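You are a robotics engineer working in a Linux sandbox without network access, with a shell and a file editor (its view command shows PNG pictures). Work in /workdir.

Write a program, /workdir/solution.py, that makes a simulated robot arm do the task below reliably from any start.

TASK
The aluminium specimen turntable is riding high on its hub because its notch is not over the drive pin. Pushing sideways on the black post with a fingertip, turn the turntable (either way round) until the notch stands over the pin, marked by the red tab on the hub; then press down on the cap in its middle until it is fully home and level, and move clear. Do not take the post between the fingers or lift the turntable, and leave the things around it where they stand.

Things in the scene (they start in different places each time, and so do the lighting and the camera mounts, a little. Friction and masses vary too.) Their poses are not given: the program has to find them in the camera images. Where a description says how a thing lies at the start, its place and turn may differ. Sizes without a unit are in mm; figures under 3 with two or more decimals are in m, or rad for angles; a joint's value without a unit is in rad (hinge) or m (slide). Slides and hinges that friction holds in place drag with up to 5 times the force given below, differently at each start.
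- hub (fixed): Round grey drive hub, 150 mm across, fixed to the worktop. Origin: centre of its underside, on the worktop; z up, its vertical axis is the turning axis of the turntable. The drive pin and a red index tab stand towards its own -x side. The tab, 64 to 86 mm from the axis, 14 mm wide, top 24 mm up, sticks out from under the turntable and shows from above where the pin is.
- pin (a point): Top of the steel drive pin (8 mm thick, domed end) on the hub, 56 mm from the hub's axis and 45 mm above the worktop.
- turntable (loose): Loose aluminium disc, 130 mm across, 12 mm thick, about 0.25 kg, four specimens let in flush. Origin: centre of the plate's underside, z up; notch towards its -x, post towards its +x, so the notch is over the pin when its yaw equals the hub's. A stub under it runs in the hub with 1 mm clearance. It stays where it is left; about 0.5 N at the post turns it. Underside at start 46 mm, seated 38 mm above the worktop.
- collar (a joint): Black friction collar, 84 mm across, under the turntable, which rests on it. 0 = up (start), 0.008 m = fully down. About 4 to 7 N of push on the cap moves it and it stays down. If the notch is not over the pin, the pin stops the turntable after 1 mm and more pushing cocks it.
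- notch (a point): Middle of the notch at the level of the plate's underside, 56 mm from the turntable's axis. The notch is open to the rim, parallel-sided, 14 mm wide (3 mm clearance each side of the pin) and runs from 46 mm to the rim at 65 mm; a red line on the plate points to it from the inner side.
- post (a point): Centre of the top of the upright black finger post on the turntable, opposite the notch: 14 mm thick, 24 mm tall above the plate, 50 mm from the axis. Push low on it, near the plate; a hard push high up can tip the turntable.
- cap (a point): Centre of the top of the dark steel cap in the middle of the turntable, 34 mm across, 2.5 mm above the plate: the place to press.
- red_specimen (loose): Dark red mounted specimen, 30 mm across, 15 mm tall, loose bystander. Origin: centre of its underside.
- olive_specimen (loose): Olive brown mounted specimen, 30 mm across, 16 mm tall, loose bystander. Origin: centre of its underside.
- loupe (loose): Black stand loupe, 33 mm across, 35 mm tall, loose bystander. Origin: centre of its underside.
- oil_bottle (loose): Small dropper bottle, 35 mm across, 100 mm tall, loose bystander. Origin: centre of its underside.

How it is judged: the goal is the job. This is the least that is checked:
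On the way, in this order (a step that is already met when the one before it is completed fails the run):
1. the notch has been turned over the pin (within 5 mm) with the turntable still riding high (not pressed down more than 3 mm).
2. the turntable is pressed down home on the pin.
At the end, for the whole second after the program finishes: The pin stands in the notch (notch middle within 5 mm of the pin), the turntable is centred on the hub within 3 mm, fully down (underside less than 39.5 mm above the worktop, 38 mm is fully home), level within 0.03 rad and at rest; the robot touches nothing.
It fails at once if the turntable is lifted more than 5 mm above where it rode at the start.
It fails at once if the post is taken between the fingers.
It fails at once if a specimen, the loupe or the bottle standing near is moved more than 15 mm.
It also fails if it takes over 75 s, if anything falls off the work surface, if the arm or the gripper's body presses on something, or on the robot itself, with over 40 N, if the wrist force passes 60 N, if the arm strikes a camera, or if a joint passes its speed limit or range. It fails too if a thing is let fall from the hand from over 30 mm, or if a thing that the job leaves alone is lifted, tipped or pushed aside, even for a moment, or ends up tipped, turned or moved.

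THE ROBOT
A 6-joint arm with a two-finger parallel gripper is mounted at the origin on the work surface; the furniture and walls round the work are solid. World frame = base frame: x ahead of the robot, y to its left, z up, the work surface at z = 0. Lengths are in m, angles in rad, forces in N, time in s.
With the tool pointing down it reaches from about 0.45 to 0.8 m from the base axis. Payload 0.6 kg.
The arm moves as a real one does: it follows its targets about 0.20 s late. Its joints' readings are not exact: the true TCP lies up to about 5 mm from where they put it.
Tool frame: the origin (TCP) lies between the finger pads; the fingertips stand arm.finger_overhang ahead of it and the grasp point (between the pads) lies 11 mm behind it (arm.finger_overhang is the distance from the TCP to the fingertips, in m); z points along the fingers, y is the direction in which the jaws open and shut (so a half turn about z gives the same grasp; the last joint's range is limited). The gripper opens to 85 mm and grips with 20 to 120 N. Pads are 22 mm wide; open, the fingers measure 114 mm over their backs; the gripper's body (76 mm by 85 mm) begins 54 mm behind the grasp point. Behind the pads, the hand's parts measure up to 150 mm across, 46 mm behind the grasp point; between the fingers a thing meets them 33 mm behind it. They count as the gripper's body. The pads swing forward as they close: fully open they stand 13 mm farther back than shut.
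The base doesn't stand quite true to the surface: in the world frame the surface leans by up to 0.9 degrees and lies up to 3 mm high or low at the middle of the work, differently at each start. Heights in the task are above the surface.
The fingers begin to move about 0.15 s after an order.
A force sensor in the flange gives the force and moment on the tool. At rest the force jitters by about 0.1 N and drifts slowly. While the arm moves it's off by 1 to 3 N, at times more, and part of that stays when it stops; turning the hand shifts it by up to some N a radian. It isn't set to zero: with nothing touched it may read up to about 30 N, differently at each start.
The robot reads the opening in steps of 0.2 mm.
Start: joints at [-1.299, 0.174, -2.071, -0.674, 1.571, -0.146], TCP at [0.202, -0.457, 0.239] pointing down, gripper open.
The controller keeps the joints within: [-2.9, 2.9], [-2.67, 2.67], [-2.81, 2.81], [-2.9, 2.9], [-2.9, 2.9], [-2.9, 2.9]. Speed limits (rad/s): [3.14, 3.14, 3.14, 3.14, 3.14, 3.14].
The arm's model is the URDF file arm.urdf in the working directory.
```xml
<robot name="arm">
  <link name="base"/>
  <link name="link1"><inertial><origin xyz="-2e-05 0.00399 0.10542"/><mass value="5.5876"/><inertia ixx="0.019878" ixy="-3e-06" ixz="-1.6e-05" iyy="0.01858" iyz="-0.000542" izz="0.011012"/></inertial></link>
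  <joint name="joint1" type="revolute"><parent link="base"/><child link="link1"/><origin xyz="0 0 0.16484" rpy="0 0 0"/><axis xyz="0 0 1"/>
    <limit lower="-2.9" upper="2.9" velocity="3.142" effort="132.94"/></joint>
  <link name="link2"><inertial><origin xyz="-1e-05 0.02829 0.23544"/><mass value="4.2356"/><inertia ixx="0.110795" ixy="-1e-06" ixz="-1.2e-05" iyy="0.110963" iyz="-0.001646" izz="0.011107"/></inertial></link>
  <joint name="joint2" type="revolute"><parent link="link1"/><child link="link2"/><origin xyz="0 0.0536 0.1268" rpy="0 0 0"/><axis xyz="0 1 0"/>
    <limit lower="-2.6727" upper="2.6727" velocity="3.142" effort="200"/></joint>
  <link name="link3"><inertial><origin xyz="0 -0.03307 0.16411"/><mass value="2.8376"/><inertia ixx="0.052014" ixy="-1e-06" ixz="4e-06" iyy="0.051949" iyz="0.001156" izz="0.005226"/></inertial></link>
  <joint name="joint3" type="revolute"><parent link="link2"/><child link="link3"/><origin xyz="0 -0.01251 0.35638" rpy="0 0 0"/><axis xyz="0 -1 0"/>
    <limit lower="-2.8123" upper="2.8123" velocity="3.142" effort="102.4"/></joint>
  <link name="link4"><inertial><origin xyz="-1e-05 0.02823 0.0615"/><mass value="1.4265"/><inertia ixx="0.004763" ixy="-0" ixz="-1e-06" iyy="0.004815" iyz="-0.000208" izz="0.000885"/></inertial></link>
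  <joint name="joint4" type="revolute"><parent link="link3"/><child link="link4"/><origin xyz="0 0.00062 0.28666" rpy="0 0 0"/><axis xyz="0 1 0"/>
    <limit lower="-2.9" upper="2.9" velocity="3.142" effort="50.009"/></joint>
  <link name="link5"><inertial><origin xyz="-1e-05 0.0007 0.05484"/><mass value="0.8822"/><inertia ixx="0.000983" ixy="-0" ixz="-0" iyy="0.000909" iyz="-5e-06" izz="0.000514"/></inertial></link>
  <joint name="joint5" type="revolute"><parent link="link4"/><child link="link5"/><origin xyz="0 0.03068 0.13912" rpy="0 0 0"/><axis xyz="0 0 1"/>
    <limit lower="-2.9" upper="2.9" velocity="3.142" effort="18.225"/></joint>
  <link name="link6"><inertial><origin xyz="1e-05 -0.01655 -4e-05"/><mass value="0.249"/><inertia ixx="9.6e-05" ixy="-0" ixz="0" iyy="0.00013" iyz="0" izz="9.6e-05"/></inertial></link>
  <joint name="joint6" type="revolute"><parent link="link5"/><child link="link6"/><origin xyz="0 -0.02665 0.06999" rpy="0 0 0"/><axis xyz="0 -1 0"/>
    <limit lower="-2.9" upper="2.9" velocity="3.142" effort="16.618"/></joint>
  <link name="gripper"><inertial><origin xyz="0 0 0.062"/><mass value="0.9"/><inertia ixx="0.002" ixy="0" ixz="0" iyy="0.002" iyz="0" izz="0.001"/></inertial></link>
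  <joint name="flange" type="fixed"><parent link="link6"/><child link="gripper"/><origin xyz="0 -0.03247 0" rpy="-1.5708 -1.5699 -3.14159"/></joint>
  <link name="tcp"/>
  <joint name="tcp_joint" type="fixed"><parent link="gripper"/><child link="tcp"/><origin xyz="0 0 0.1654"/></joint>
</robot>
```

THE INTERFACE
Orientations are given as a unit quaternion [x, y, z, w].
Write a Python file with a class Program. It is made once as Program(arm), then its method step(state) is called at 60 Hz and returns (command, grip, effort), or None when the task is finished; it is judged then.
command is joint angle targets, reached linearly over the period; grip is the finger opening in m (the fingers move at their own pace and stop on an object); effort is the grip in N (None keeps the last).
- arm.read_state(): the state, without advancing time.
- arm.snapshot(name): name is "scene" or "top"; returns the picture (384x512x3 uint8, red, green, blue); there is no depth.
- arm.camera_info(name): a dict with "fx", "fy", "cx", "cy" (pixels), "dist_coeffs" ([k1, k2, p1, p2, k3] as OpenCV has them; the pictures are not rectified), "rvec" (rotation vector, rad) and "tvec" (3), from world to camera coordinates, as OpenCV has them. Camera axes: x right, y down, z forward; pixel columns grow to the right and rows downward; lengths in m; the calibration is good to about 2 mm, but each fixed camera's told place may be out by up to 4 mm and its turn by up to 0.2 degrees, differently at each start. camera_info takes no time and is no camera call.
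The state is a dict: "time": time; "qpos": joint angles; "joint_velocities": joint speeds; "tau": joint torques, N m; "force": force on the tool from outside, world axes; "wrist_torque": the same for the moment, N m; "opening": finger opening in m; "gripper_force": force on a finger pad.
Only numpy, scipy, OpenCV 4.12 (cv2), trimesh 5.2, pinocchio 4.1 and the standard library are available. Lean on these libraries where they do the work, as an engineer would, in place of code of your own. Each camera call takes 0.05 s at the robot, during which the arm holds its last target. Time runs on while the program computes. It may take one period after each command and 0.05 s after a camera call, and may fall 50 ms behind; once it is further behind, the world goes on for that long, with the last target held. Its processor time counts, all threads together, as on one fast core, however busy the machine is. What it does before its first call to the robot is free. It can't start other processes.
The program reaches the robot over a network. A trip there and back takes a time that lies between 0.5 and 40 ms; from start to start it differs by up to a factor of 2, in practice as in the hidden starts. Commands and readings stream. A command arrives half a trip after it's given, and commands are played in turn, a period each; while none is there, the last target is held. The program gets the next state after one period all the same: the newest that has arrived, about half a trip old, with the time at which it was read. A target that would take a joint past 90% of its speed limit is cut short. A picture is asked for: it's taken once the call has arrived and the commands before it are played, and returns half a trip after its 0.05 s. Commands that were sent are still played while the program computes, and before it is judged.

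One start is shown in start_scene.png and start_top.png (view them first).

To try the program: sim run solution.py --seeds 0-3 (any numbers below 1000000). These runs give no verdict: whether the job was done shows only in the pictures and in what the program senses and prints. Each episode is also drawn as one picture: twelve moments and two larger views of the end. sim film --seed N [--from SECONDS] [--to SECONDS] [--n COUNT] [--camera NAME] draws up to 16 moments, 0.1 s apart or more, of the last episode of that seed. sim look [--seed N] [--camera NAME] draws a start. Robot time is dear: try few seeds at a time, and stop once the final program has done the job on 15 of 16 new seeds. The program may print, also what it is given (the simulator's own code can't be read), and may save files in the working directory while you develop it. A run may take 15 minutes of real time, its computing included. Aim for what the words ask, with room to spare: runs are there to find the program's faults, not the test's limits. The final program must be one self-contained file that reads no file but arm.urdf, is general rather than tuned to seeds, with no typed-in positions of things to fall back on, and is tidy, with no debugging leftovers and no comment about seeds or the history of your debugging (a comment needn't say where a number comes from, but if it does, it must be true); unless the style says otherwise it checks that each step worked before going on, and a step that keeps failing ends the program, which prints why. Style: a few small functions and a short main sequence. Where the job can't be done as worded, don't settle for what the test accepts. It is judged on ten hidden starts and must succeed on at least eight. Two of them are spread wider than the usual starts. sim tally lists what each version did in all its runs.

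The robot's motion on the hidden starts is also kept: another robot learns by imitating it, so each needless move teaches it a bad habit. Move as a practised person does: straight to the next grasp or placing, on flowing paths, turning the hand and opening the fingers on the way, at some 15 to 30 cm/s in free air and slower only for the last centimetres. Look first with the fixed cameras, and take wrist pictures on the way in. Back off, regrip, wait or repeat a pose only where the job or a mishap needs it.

View /workdir/start_scene.png

View /workdir/start_top.png

```bash
cd /workdir; ls -la; sim --help; cat arm.urdf | head -50; nproc
```

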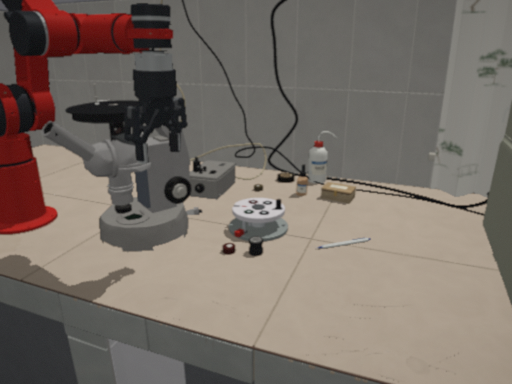

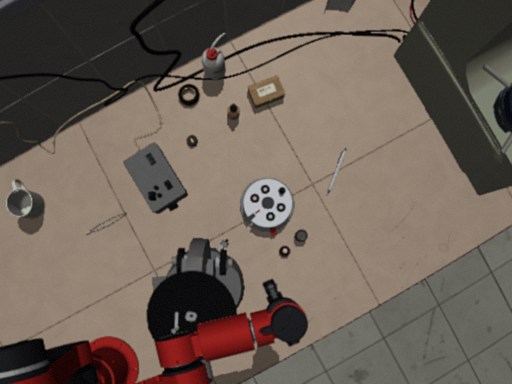

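```text
total 536
drwxr-xr-x  3 agent agent   4096 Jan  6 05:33 .
drwxr-xr-x 23 root  root    4096 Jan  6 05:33 ..
-rw-r--r--  1 agent agent   3061 Jan  1  1970 arm.urdf
drwxr-xr-x  2 agent agent   4096 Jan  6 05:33 pics
-rw-r--r--  1 agent agent 235398 Jan  1  1970 start_scene.png
-rw-r--r--  1 agent agent 293980 Jan  1  1970 start_top.png
usage: sim [-h] {run,look,film,tally} ...

positional arguments:
  {run,look,film,tally}

options:
  -h, --help            show this help message and exit
<robot name="arm">
  <link name="base"/>
  <link name="link1"><inertial><origin xyz="-2e-05 0.00399 0.10542"/><mass value="5.5876"/><inertia ixx="0.019878" ixy="-3e-06" ixz="-1.6e-05" iyy="0.01858" iyz="-0.000542" izz="0.011012"/></inertial></link>
  <joint name="joint1" type="revolute"><parent link="base"/><child link="link1"/><origin xyz="0 0 0.16484" rpy="0 0 0"/><axis xyz="0 0 1"/>
    <limit lower="-2.9" upper="2.9" velocity="3.142" effort="132.94"/></joint>
  <link name="link2"><inertial><origin xyz="-1e-05 0.02829 0.23544"/><mass value="4.2356"/><inertia ixx="0.110795" ixy="-1e-06" ixz="-1.2e-05" iyy="0.110963" iyz="-0.001646" izz="0.011107"/></inertial></link>
  <joint name="joint2" type="revolute"><parent link="link1"/><child link="link2"/><origin xyz="0 0.0536 0.1268" rpy="0 0 0"/><axis xyz="0 1 0"/>
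    <limit lower="-2.6727" upper="2.6727" velocity="3.142" effort="200"/></joint>
  <link name="link3"><inertial><origin xyz="0 -0.03307 0.16411"/><mass value="2.8376"/><inertia ixx="0.052014" ixy="-1e-06" ixz="4e-06" iyy="0.051949" iyz="0.001156" izz="0.005226"/></inertial></link>
  <joint name="joint3" type="revolute"><parent link="link2"/><child link="link3"/><origin xyz="0 -0.01251 0.35638" rpy="0 0 0"/><axis xyz="0 -1 0"/>
    <limit lower="-2.8123" upper="2.8123" velocity="3.142" effort="102.4"/></joint>
  <link name="link4"><inertial><origin xyz="-1e-05 0.02823 0.0615"/><mass value="1.4265"/><inertia ixx="0.004763" ixy="-0" ixz="-1e-06" iyy="0.004815" iyz="-0.000208" izz="0.000885"/></inertial></link>
  <joint name="joint4" type="revolute"><parent link="link3"/><child link="link4"/><origin xyz="0 0.00062 0.28666" rpy="0 0 0"/><axis xyz="0 1 0"/>
    <limit lower="-2.9" upper="2.9" velocity="3.142" effort="50.009"/></joint>
  <link name="link5"><inertial><origin xyz="-1e-05 0.0007 0.05484"/><mass value="0.8822"/><inertia ixx="0.000983" ixy="-0" ixz="-0" iyy="0.000909" iyz="-5e-06" izz="0.000514"/></inertial></link>
  <joint name="joint5" type="revolute"><parent link="link4"/><child link="link5"/><origin xyz="0 0.03068 0.13912" rpy="0 0 0"/><axis xyz="0 0 1"/>
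    <limit lower="-2.9" upper="2.9" velocity="3.142" effort="18.225"/></joint>
  <link name="link6"><inertial><origin xyz="1e-05 -0.01655 -4e-05"/><mass value="0.249"/><inertia ixx="9.6e-05" ixy="-0" ixz="0" iyy="0.00013" iyz="0" izz="9.6e-05"/></inertial></link>
  <joint name="joint6" type="revolute"><parent link="link5"/><child link="link6"/><origin xyz="0 -0.02665 0.06999" rpy="0 0 0"/><axis xyz="0 -1 0"/>
    <limit lower="-2.9" upper="2.9" velocity="3.142" effort="16.618"/></joint>
  <link name="gripper"><inertial><origin xyz="0 0 0.062"/><mass value="0.9"/><inertia ixx="0.002" ixy="0" ixz="0" iyy="0.002" iyz="0" izz="0.001"/></inertial></link>
  <joint name="flange" type="fixed"><parent link="link6"/><child link="gripper"/><origin xyz="0 -0.03247 0" rpy="-1.5708 -1.5699 -3.14159"/></joint>
  <link name="tcp"/>
  <joint name="tcp_joint" type="fixed"><parent link="gripper"/><child link="tcp"/><origin xyz="0 0 0.1654"/></joint>
</robot>4
```

```bash
cd /workdir; for c in run look film tally; do sim $c --help; done; ls pics; sim look --seed 1; sim look --seed 2 --camera top; ls -la pics; python3 -c "import matplotlib; print(1)"
```

```text
usage: sim run [-h] [--seeds SEEDS] [--film] program

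positional arguments:
  program

options:
  -h, --help     show this help message and exit
  --seeds SEEDS
  --film
usage: sim look [-h] [--seed SEED] [--camera CAMERA]

options:
  -h, --help       show this help message and exit
  --seed SEED
  --camera CAMERA
usage: sim film [-h] [--seed SEED] [--from START] [--to STOP] [--n N]
                [--camera CAMERA]

options:
  -h, --help       show this help message and exit
  --seed SEED
  --from START
  --to STOP
  --n N
  --camera CAMERA
usage: sim tally [-h] [program]

positional arguments:
  program

options:
  -h, --help  show this help message and exit
picture: /workdir/pics/look_1.png
picture: /workdir/pics/look_2.png
total 532
drwxr-xr-x 2 agent agent   4096 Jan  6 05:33 .
drwxr-xr-x 3 agent agent   4096 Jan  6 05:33 ..
-rw-r--r-- 1 agent agent 235282 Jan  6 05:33 look_1.png
-rw-r--r-- 1 agent agent 296418 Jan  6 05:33 look_2.png
Traceback (most recent call last):
  File "<string>", line 1, in <module>
    import matplotlib; print(1)
    ^^^^^^^^^^^^^^^^^
ModuleNotFoundError: No module named 'matplotlib'
```

```bash
cd /workdir; mkdir -p data dev; cat > dev/cap.py <<'E'
import numpy as np, pickle, os, glob
class Program:
    def __init__(s, arm):
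        s.arm=arm
        d={'st':arm.read_state(),'oh':arm.finger_overhang}
        for n in ('top','scene'):
            d[n]=[arm.snapshot(n) for _ in range(3)]; d[n+'_info']=arm.camera_info(n)
        k=len(glob.glob('/workdir/data/cap*.pkl'))
        name='/workdir/data/cap_%d.pkl'%(int(abs(d['top_info']['tvec'][0])*1e7))
        pickle.dump(d,open(name,'wb'))
        print(name,d['st'],d['oh'],d['top_info'],d['scene_info'],[a for a in dir(arm) if a[0]!='_'])
    def step(s,st): return None
E
time sim run dev/cap.py --seeds 0-7; ls data pics
```

```text
seed 0: ran (1.61 s)
  peaks (forces smoothed over 0.04 s; joint_speed as a share of its limit): {'wrist_N': 0.05, 'joint_speed': 0.0}
  printed:
    /workdir/data/cap_3588558.pkl {'time': 0.0, 'qpos': array([-1.2992675 ,  0.17371066, -2.0800645 , -0.66851912,  1.57081687,
           -0.14623394]), 'joint_velocities': array([ 9.24936130e-04, -8.29152793e-04, -5.87516051e-04, -6.65721316e-04,
           -3.32398932e-04,  3.32816515e-05]), 'tau': array([-1.22409343e-01, -2.42251946e+01,  1.58064636e+01, -4.66384925e+00,
           -5.42777841e-03,  2.85436128e-03]), 'force': array([ 3.17209305,  5.84980164, -9.78266358]), 'wrist_torque': array([ 0.18049619, -0.01810298,  0.04862134]), 'gripper_force': 0.0, 'opening': 0.085511} 0.008 {'fx': 510.0412377055422, 'fy': 510.0412377055422, 'cx': 246.41283077465698, 'cy': 197.37913208053845, 'dist_coeffs': array([-0.16681867,  0.        ,  0.        ,  0.        ,  0.        ]), 'rvec': array([ 2.156382  , -2.14848062,  0.13063694]), 'tvec': array([-0.35885584,  0.49481407,  1.33368965])} {'fx': 395.0096715479855, 'fy': 395.0096715479855, 'cx': 254.03576050290727, 'cy': 188.65138777955164, 'dist_coeffs': array([-0.0484516,  0.       ,  0.       ,  0.       ,  0.       ]), 'rvec': array([ 1.83319437, -0.66882375,  0.41656282]), 'tvec': array([-0.60240034,  0.0897481 ,  1.04313076])} ['Unreachable', 'camera_info', 'finger_overhang', 'read_state', 'snapshot']
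seed 1: ran (1.61 s)
  peaks (forces smoothed over 0.04 s; joint_speed as a share of its limit): {'wrist_N': 0.43, 'joint_speed': 0.0}
  printed:
    /workdir/data/cap_3679637.pkl {'time': 0.0, 'qpos': array([-1.2993927 ,  0.17955417, -2.07997463, -0.66853483,  1.57077594,
           -0.1461921 ]), 'joint_velocities': array([ 0.0006118 , -0.00359704,  0.00640643, -0.00450365,  0.00133423,
            0.00061034]), 'tau': array([ 2.57383089e-01, -2.21733756e+01,  1.58642544e+01, -4.76584677e+00,
            1.79139943e-02,  6.70180284e-03]), 'force': array([ 0.80290313, -5.75286657, -2.52734291]), 'wrist_torque': array([0.01828875, 0.00653023, 0.00464994]), 'gripper_force': 0.0, 'opening': 0.085511} 0.008 {'fx': 510.0412377055422, 'fy': 510.0412377055422, 'cx': 246.41283077465698, 'cy': 197.37913208053845, 'dist_coeffs': array([-0.16681867,  0.        ,  0.        ,  0.        ,  0.        ]), 'rvec': array([ 2.158022  , -2.19918262,  0.10757373]), 'tvec': array([-0.36796373,  0.47190513,  1.33972397])} {'fx': 395.0096715479855, 'fy': 395.0096715479855, 'cx': 254.03576050290727, 'cy': 188.65138777955164, 'dist_coeffs': array([-0.0484516,  0.       ,  0.       ,  0.       ,  0.       ]), 'rvec': array([ 1.85657242, -0.66259374,  0.43458418]), 'tvec': array([-0.61623315,  0.08502672,  1.01643391])} ['Unreachable', 'camera_info', 'finger_overhang', 'read_state', 'snapshot']
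seed 2: ran (1.61 s)
  peaks (forces smoothed over 0.04 s; joint_speed as a share of its limit): {'wrist_N': 0.03, 'joint_speed': 0.0}
  printed:
    /workdir/data/cap_3551765.pkl {'time': 0.0, 'qpos': array([-1.29919887,  0.17373206, -2.07088233, -0.66863794,  1.57081398,
           -0.14617961]), 'joint_velocities': array([ 0.00024045, -0.00058633,  0.00066241, -0.00025913,  0.00046509,
           -0.00054182]), 'tau': array([-2.18060193e-01, -2.42528297e+01,  1.75003563e+01, -4.60306119e+00,
           -8.41198983e-03, -5.23239303e-03]), 'force': array([-0.23937712, -2.04743119, -8.44207708]), 'wrist_torque': array([ 0.05756041, -0.12319767,  0.02950142]), 'gripper_force': 0.0, 'opening': 0.085511} 0.008 {'fx': 510.0412377055422, 'fy': 510.0412377055422, 'cx': 246.41283077465698, 'cy': 197.37913208053845, 'dist_coeffs': array([-0.16681867,  0.        ,  0.        ,  0.        ,  0.        ]), 'rvec': array([ 2.11725696, -2.1816356 ,  0.11963084]), 'tvec': array([-0.35517659,  0.49011978,  1.3587353 ])} {'fx': 395.0096715479855, 'fy': 395.0096715479855, 'cx': 254.03576050290727, 'cy': 188.65138777955164, 'dist_coeffs': array([-0.0484516,  0.       ,  0.       ,  0.       ,  0.       ]), 'rvec': array([ 1.85276661, -0.64666082,  0.44532963]), 'tvec': array([-0.61172992,  0.06321696,  1.04495329])} ['Unreachable', 'camera_info', 'finger_overhang', 'read_state', 'snapshot']
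seed 3: ran (1.62 s)
  peaks (forces smoothed over 0.04 s; joint_speed as a share of its limit): {'wrist_N': 0.05, 'joint_speed': 0.0}
  printed:
    /workdir/data/cap_3619451.pkl {'time': 0.0, 'qpos': array([-1.29914698,  0.17372365, -2.08004383, -0.66857269,  1.57088546,
           -0.14620046]), 'joint_velocities': array([ 0.00081256, -0.00023481,  0.00036205,  0.00023629,  0.00023875,
           -0.00011081]), 'tau': array([-4.22082696e-01, -2.44188914e+01,  1.57230637e+01, -4.64513945e+00,
           -1.33595954e-02, -1.03093291e-03]), 'force': array([2.81467232, 0.11064845, 0.50108139]), 'wrist_torque': array([-0.00934079, -0.03615962,  0.02746744]), 'gripper_force': 0.0, 'opening': 0.085511} 0.008 {'fx': 510.0412377055422, 'fy': 510.0412377055422, 'cx': 246.41283077465698, 'cy': 197.37913208053845, 'dist_coeffs': array([-0.16681867,  0.        ,  0.        ,  0.        ,  0.        ]), 'rvec': array([ 2.13840634, -2.16643173,  0.12575411]), 'tvec': array([-0.36194512,  0.48080144,  1.34897755])} {'fx': 395.0096715479855, 'fy': 395.0096715479855, 'cx': 254.03576050290727, 'cy': 188.65138777955164, 'dist_coeffs': array([-0.0484516,  0.       ,  0.       ,  0.       ,  0.       ]), 'rvec': array([ 1.85753521, -0.59799413,  0.46332434]), 'tvec': array([-0.59587624,  0.05695119,  1.03911245])} ['Unreachable', 'camera_info', 'finger_overhang', 'read_state', 'snapshot']
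seed 4: ran (1.61 s)
  peaks (forces smoothed over 0.04 s; joint_speed as a share of its limit): {'wrist_N': 0.04, 'joint_speed': 0.0}
  printed:
    /workdir/data/cap_3639774.pkl {'time': 0.0, 'qpos': array([-1.29936621,  0.17372513, -2.08003419, -0.66855757,  1.57078994,
           -0.14620154]), 'joint_velocities': array([ 0.00090276, -0.00023147, -0.0002916 , -0.00056828,  0.00018849,
            0.00027857]), 'tau': array([ 2.10064387e-01, -2.44237730e+01,  1.57236018e+01, -4.65210279e+00,
            3.42279646e-03, -3.94141907e-03]), 'force': array([-7.14340413, -0.70841032, -2.09699742]), 'wrist_torque': array([-0.03365701,  0.19235125,  0.0636649 ]), 'gripper_force': 0.0, 'opening': 0.085511} 0.008 {'fx': 510.0412377055422, 'fy': 510.0412377055422, 'cx': 246.41283077465698, 'cy': 197.37913208053845, 'dist_coeffs': array([-0.16681867,  0.        ,  0.        ,  0.        ,  0.        ]), 'rvec': array([ 2.12977391, -2.1966416 ,  0.14183773]), 'tvec': array([-0.36397748,  0.51354192,  1.32437283])} {'fx': 395.0096715479855, 'fy': 395.0096715479855, 'cx': 254.03576050290727, 'cy': 188.65138777955164, 'dist_coeffs': array([-0.0484516,  0.       ,  0.       ,  0.       ,  0.       ]), 'rvec': array([ 1.88810478, -0.66642873,  0.43822324]), 'tvec': array([-0.61555164,  0.06901174,  1.02436241])} ['Unreachable', 'camera_info', 'finger_overhang', 'read_state', 'snapshot']
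seed 5: ran (1.62 s)
  peaks (forces smoothed over 0.04 s; joint_speed as a share of its limit): {'wrist_N': 0.03, 'joint_speed': 0.0}
  printed:
    /workdir/data/cap_3634216.pkl {'time': 0.0, 'qpos': array([-1.2992243 ,  0.17371538, -2.07089107, -0.66866058,  1.57083042,
           -0.14622147]), 'joint_velocities': array([ 0.00067844,  0.00052665, -0.00019649, -0.00048084,  0.0005975 ,
           -0.00033266]), 'tau': array([-1.85814998e-01, -2.42031016e+01,  1.75234369e+01, -4.59997974e+00,
           -1.16010928e-02,  3.33227937e-03]), 'force': array([ 1.235892  , -6.84315671, -1.37519316]), 'wrist_torque': array([-0.47750613, -0.05074757, -0.18618827]), 'gripper_force': 0.0, 'opening': 0.085511} 0.008 {'fx': 510.0412377055422, 'fy': 510.0412377055422, 'cx': 246.41283077465698, 'cy': 197.37913208053845, 'dist_coeffs': array([-0.16681867,  0.        ,  0.        ,  0.        ,  0.        ]), 'rvec': array([ 2.12621231, -2.16741227,  0.13398185]), 'tvec': array([-0.36342163,  0.49365788,  1.35412823])} {'fx': 395.0096715479855, 'fy': 395.0096715479855, 'cx': 254.03576050290727, 'cy': 188.65138777955164, 'dist_coeffs': array([-0.0484516,  0.       ,  0.       ,  0.       ,  0.       ]), 'rvec': array([ 1.80968962, -0.66887673,  0.44643974]), 'tvec': array([-0.61307255,  0.11501409,  1.00520664])} ['Unreachable', 'camera_info', 'finger_overhang', 'read_state', 'snapshot']
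seed 6: ran (1.62 s)
  peaks (forces smoothed over 0.04 s; joint_speed as a share of its limit): {'wrist_N': 0.04, 'joint_speed': 0.0}
  printed:
    /workdir/data/cap_3890647.pkl {'time': 0.0, 'qpos': array([-1.29937698,  0.17370586, -2.08007064, -0.66856973,  1.5707628 ,
           -0.14618213]), 'joint_velocities': array([ 0.00068628,  0.00019699,  0.00038411, -0.00034502,  0.00040532,
            0.00060915]), 'tau': array([ 1.73032600e-01, -2.43056225e+01,  1.57791851e+01, -4.65192917e+00,
            1.73192303e-02,  3.23356108e-03]), 'force': array([-2.95161679,  7.86300476,  0.8548778 ]), 'wrist_torque': array([ 0.23775106,  0.1086709 , -0.24124383]), 'gripper_force': 0.0, 'opening': 0.085511} 0.008 {'fx': 510.0412377055422, 'fy': 510.0412377055422, 'cx': 246.41283077465698, 'cy': 197.37913208053845, 'dist_coeffs': array([-0.16681867,  0.        ,  0.        ,  0.        ,  0.        ]), 'rvec': array([ 2.18604121, -2.1371333 ,  0.1110039 ]), 'tvec': array([-0.38906474,  0.46711579,  1.3677133 ])} {'fx': 395.0096715479855, 'fy': 395.0096715479855, 'cx': 254.03576050290727, 'cy': 188.65138777955164, 'dist_coeffs': array([-0.0484516,  0.       ,  0.       ,  0.       ,  0.       ]), 'rvec': array([ 1.85362159, -0.67770867,  0.42005392]), 'tvec': array([-0.60847853,  0.11236028,  1.01992644])} ['Unreachable', 'camera_info', 'finger_overhang', 'read_state', 'snapshot']
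seed 7: ran (1.62 s)
  peaks (forces smoothed over 0.04 s; joint_speed as a share of its limit): {'wrist_N': 0.43, 'joint_speed': 0.0}
  printed:
    /workdir/data/cap_3857850.pkl {'time': 0.0, 'qpos': array([-1.29919258,  0.17950899, -2.08001664, -0.66850602,  1.57084739,
           -0.14621614]), 'joint_velocities': array([ 0.00060114, -0.00398288,  0.00692679, -0.00432936,  0.00097185,
           -0.0002899 ]), 'tau': array([-3.46901818e-01, -2.20049711e+01,  1.59251383e+01, -4.75910613e+00,
           -1.61731563e-02, -1.00324571e-02]), 'force': array([ 1.6679804 , -5.50761035,  0.58049022]), 'wrist_torque': array([-0.12272546, -0.04837546, -0.06394805]), 'gripper_force': 0.0, 'opening': 0.085511} 0.008 {'fx': 510.0412377055422, 'fy': 510.0412377055422, 'cx': 246.41283077465698, 'cy': 197.37913208053845, 'dist_coeffs': array([-0.16681867,  0.        ,  0.        ,  0.        ,  0.        ]), 'rvec': array([ 2.15117446, -2.1857498 ,  0.14105714]), 'tvec': array([-0.38578508,  0.47867804,  1.32300075])} {'fx': 395.0096715479855, 'fy': 395.0096715479855, 'cx': 254.03576050290727, 'cy': 188.65138777955164, 'dist_coeffs': array([-0.0484516,  0.       ,  0.       ,  0.       ,  0.       ]), 'rvec': array([ 1.79976597, -0.67272179,  0.46164736]), 'tvec': array([-0.62227909,  0.10845445,  1.02348008])} ['Unreachable', 'camera_info', 'finger_overhang', 'read_state', 'snapshot']
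8 run
data:
cap_3551765.pkl
cap_3588558.pkl
cap_3619451.pkl
cap_3634216.pkl
cap_3639774.pkl
cap_3679637.pkl
cap_3857850.pkl
cap_3890647.pkl

pics:
look_1.png
look_2.png

real	0m14.229s
user	0m0.021s
sys	0m0.006s
```

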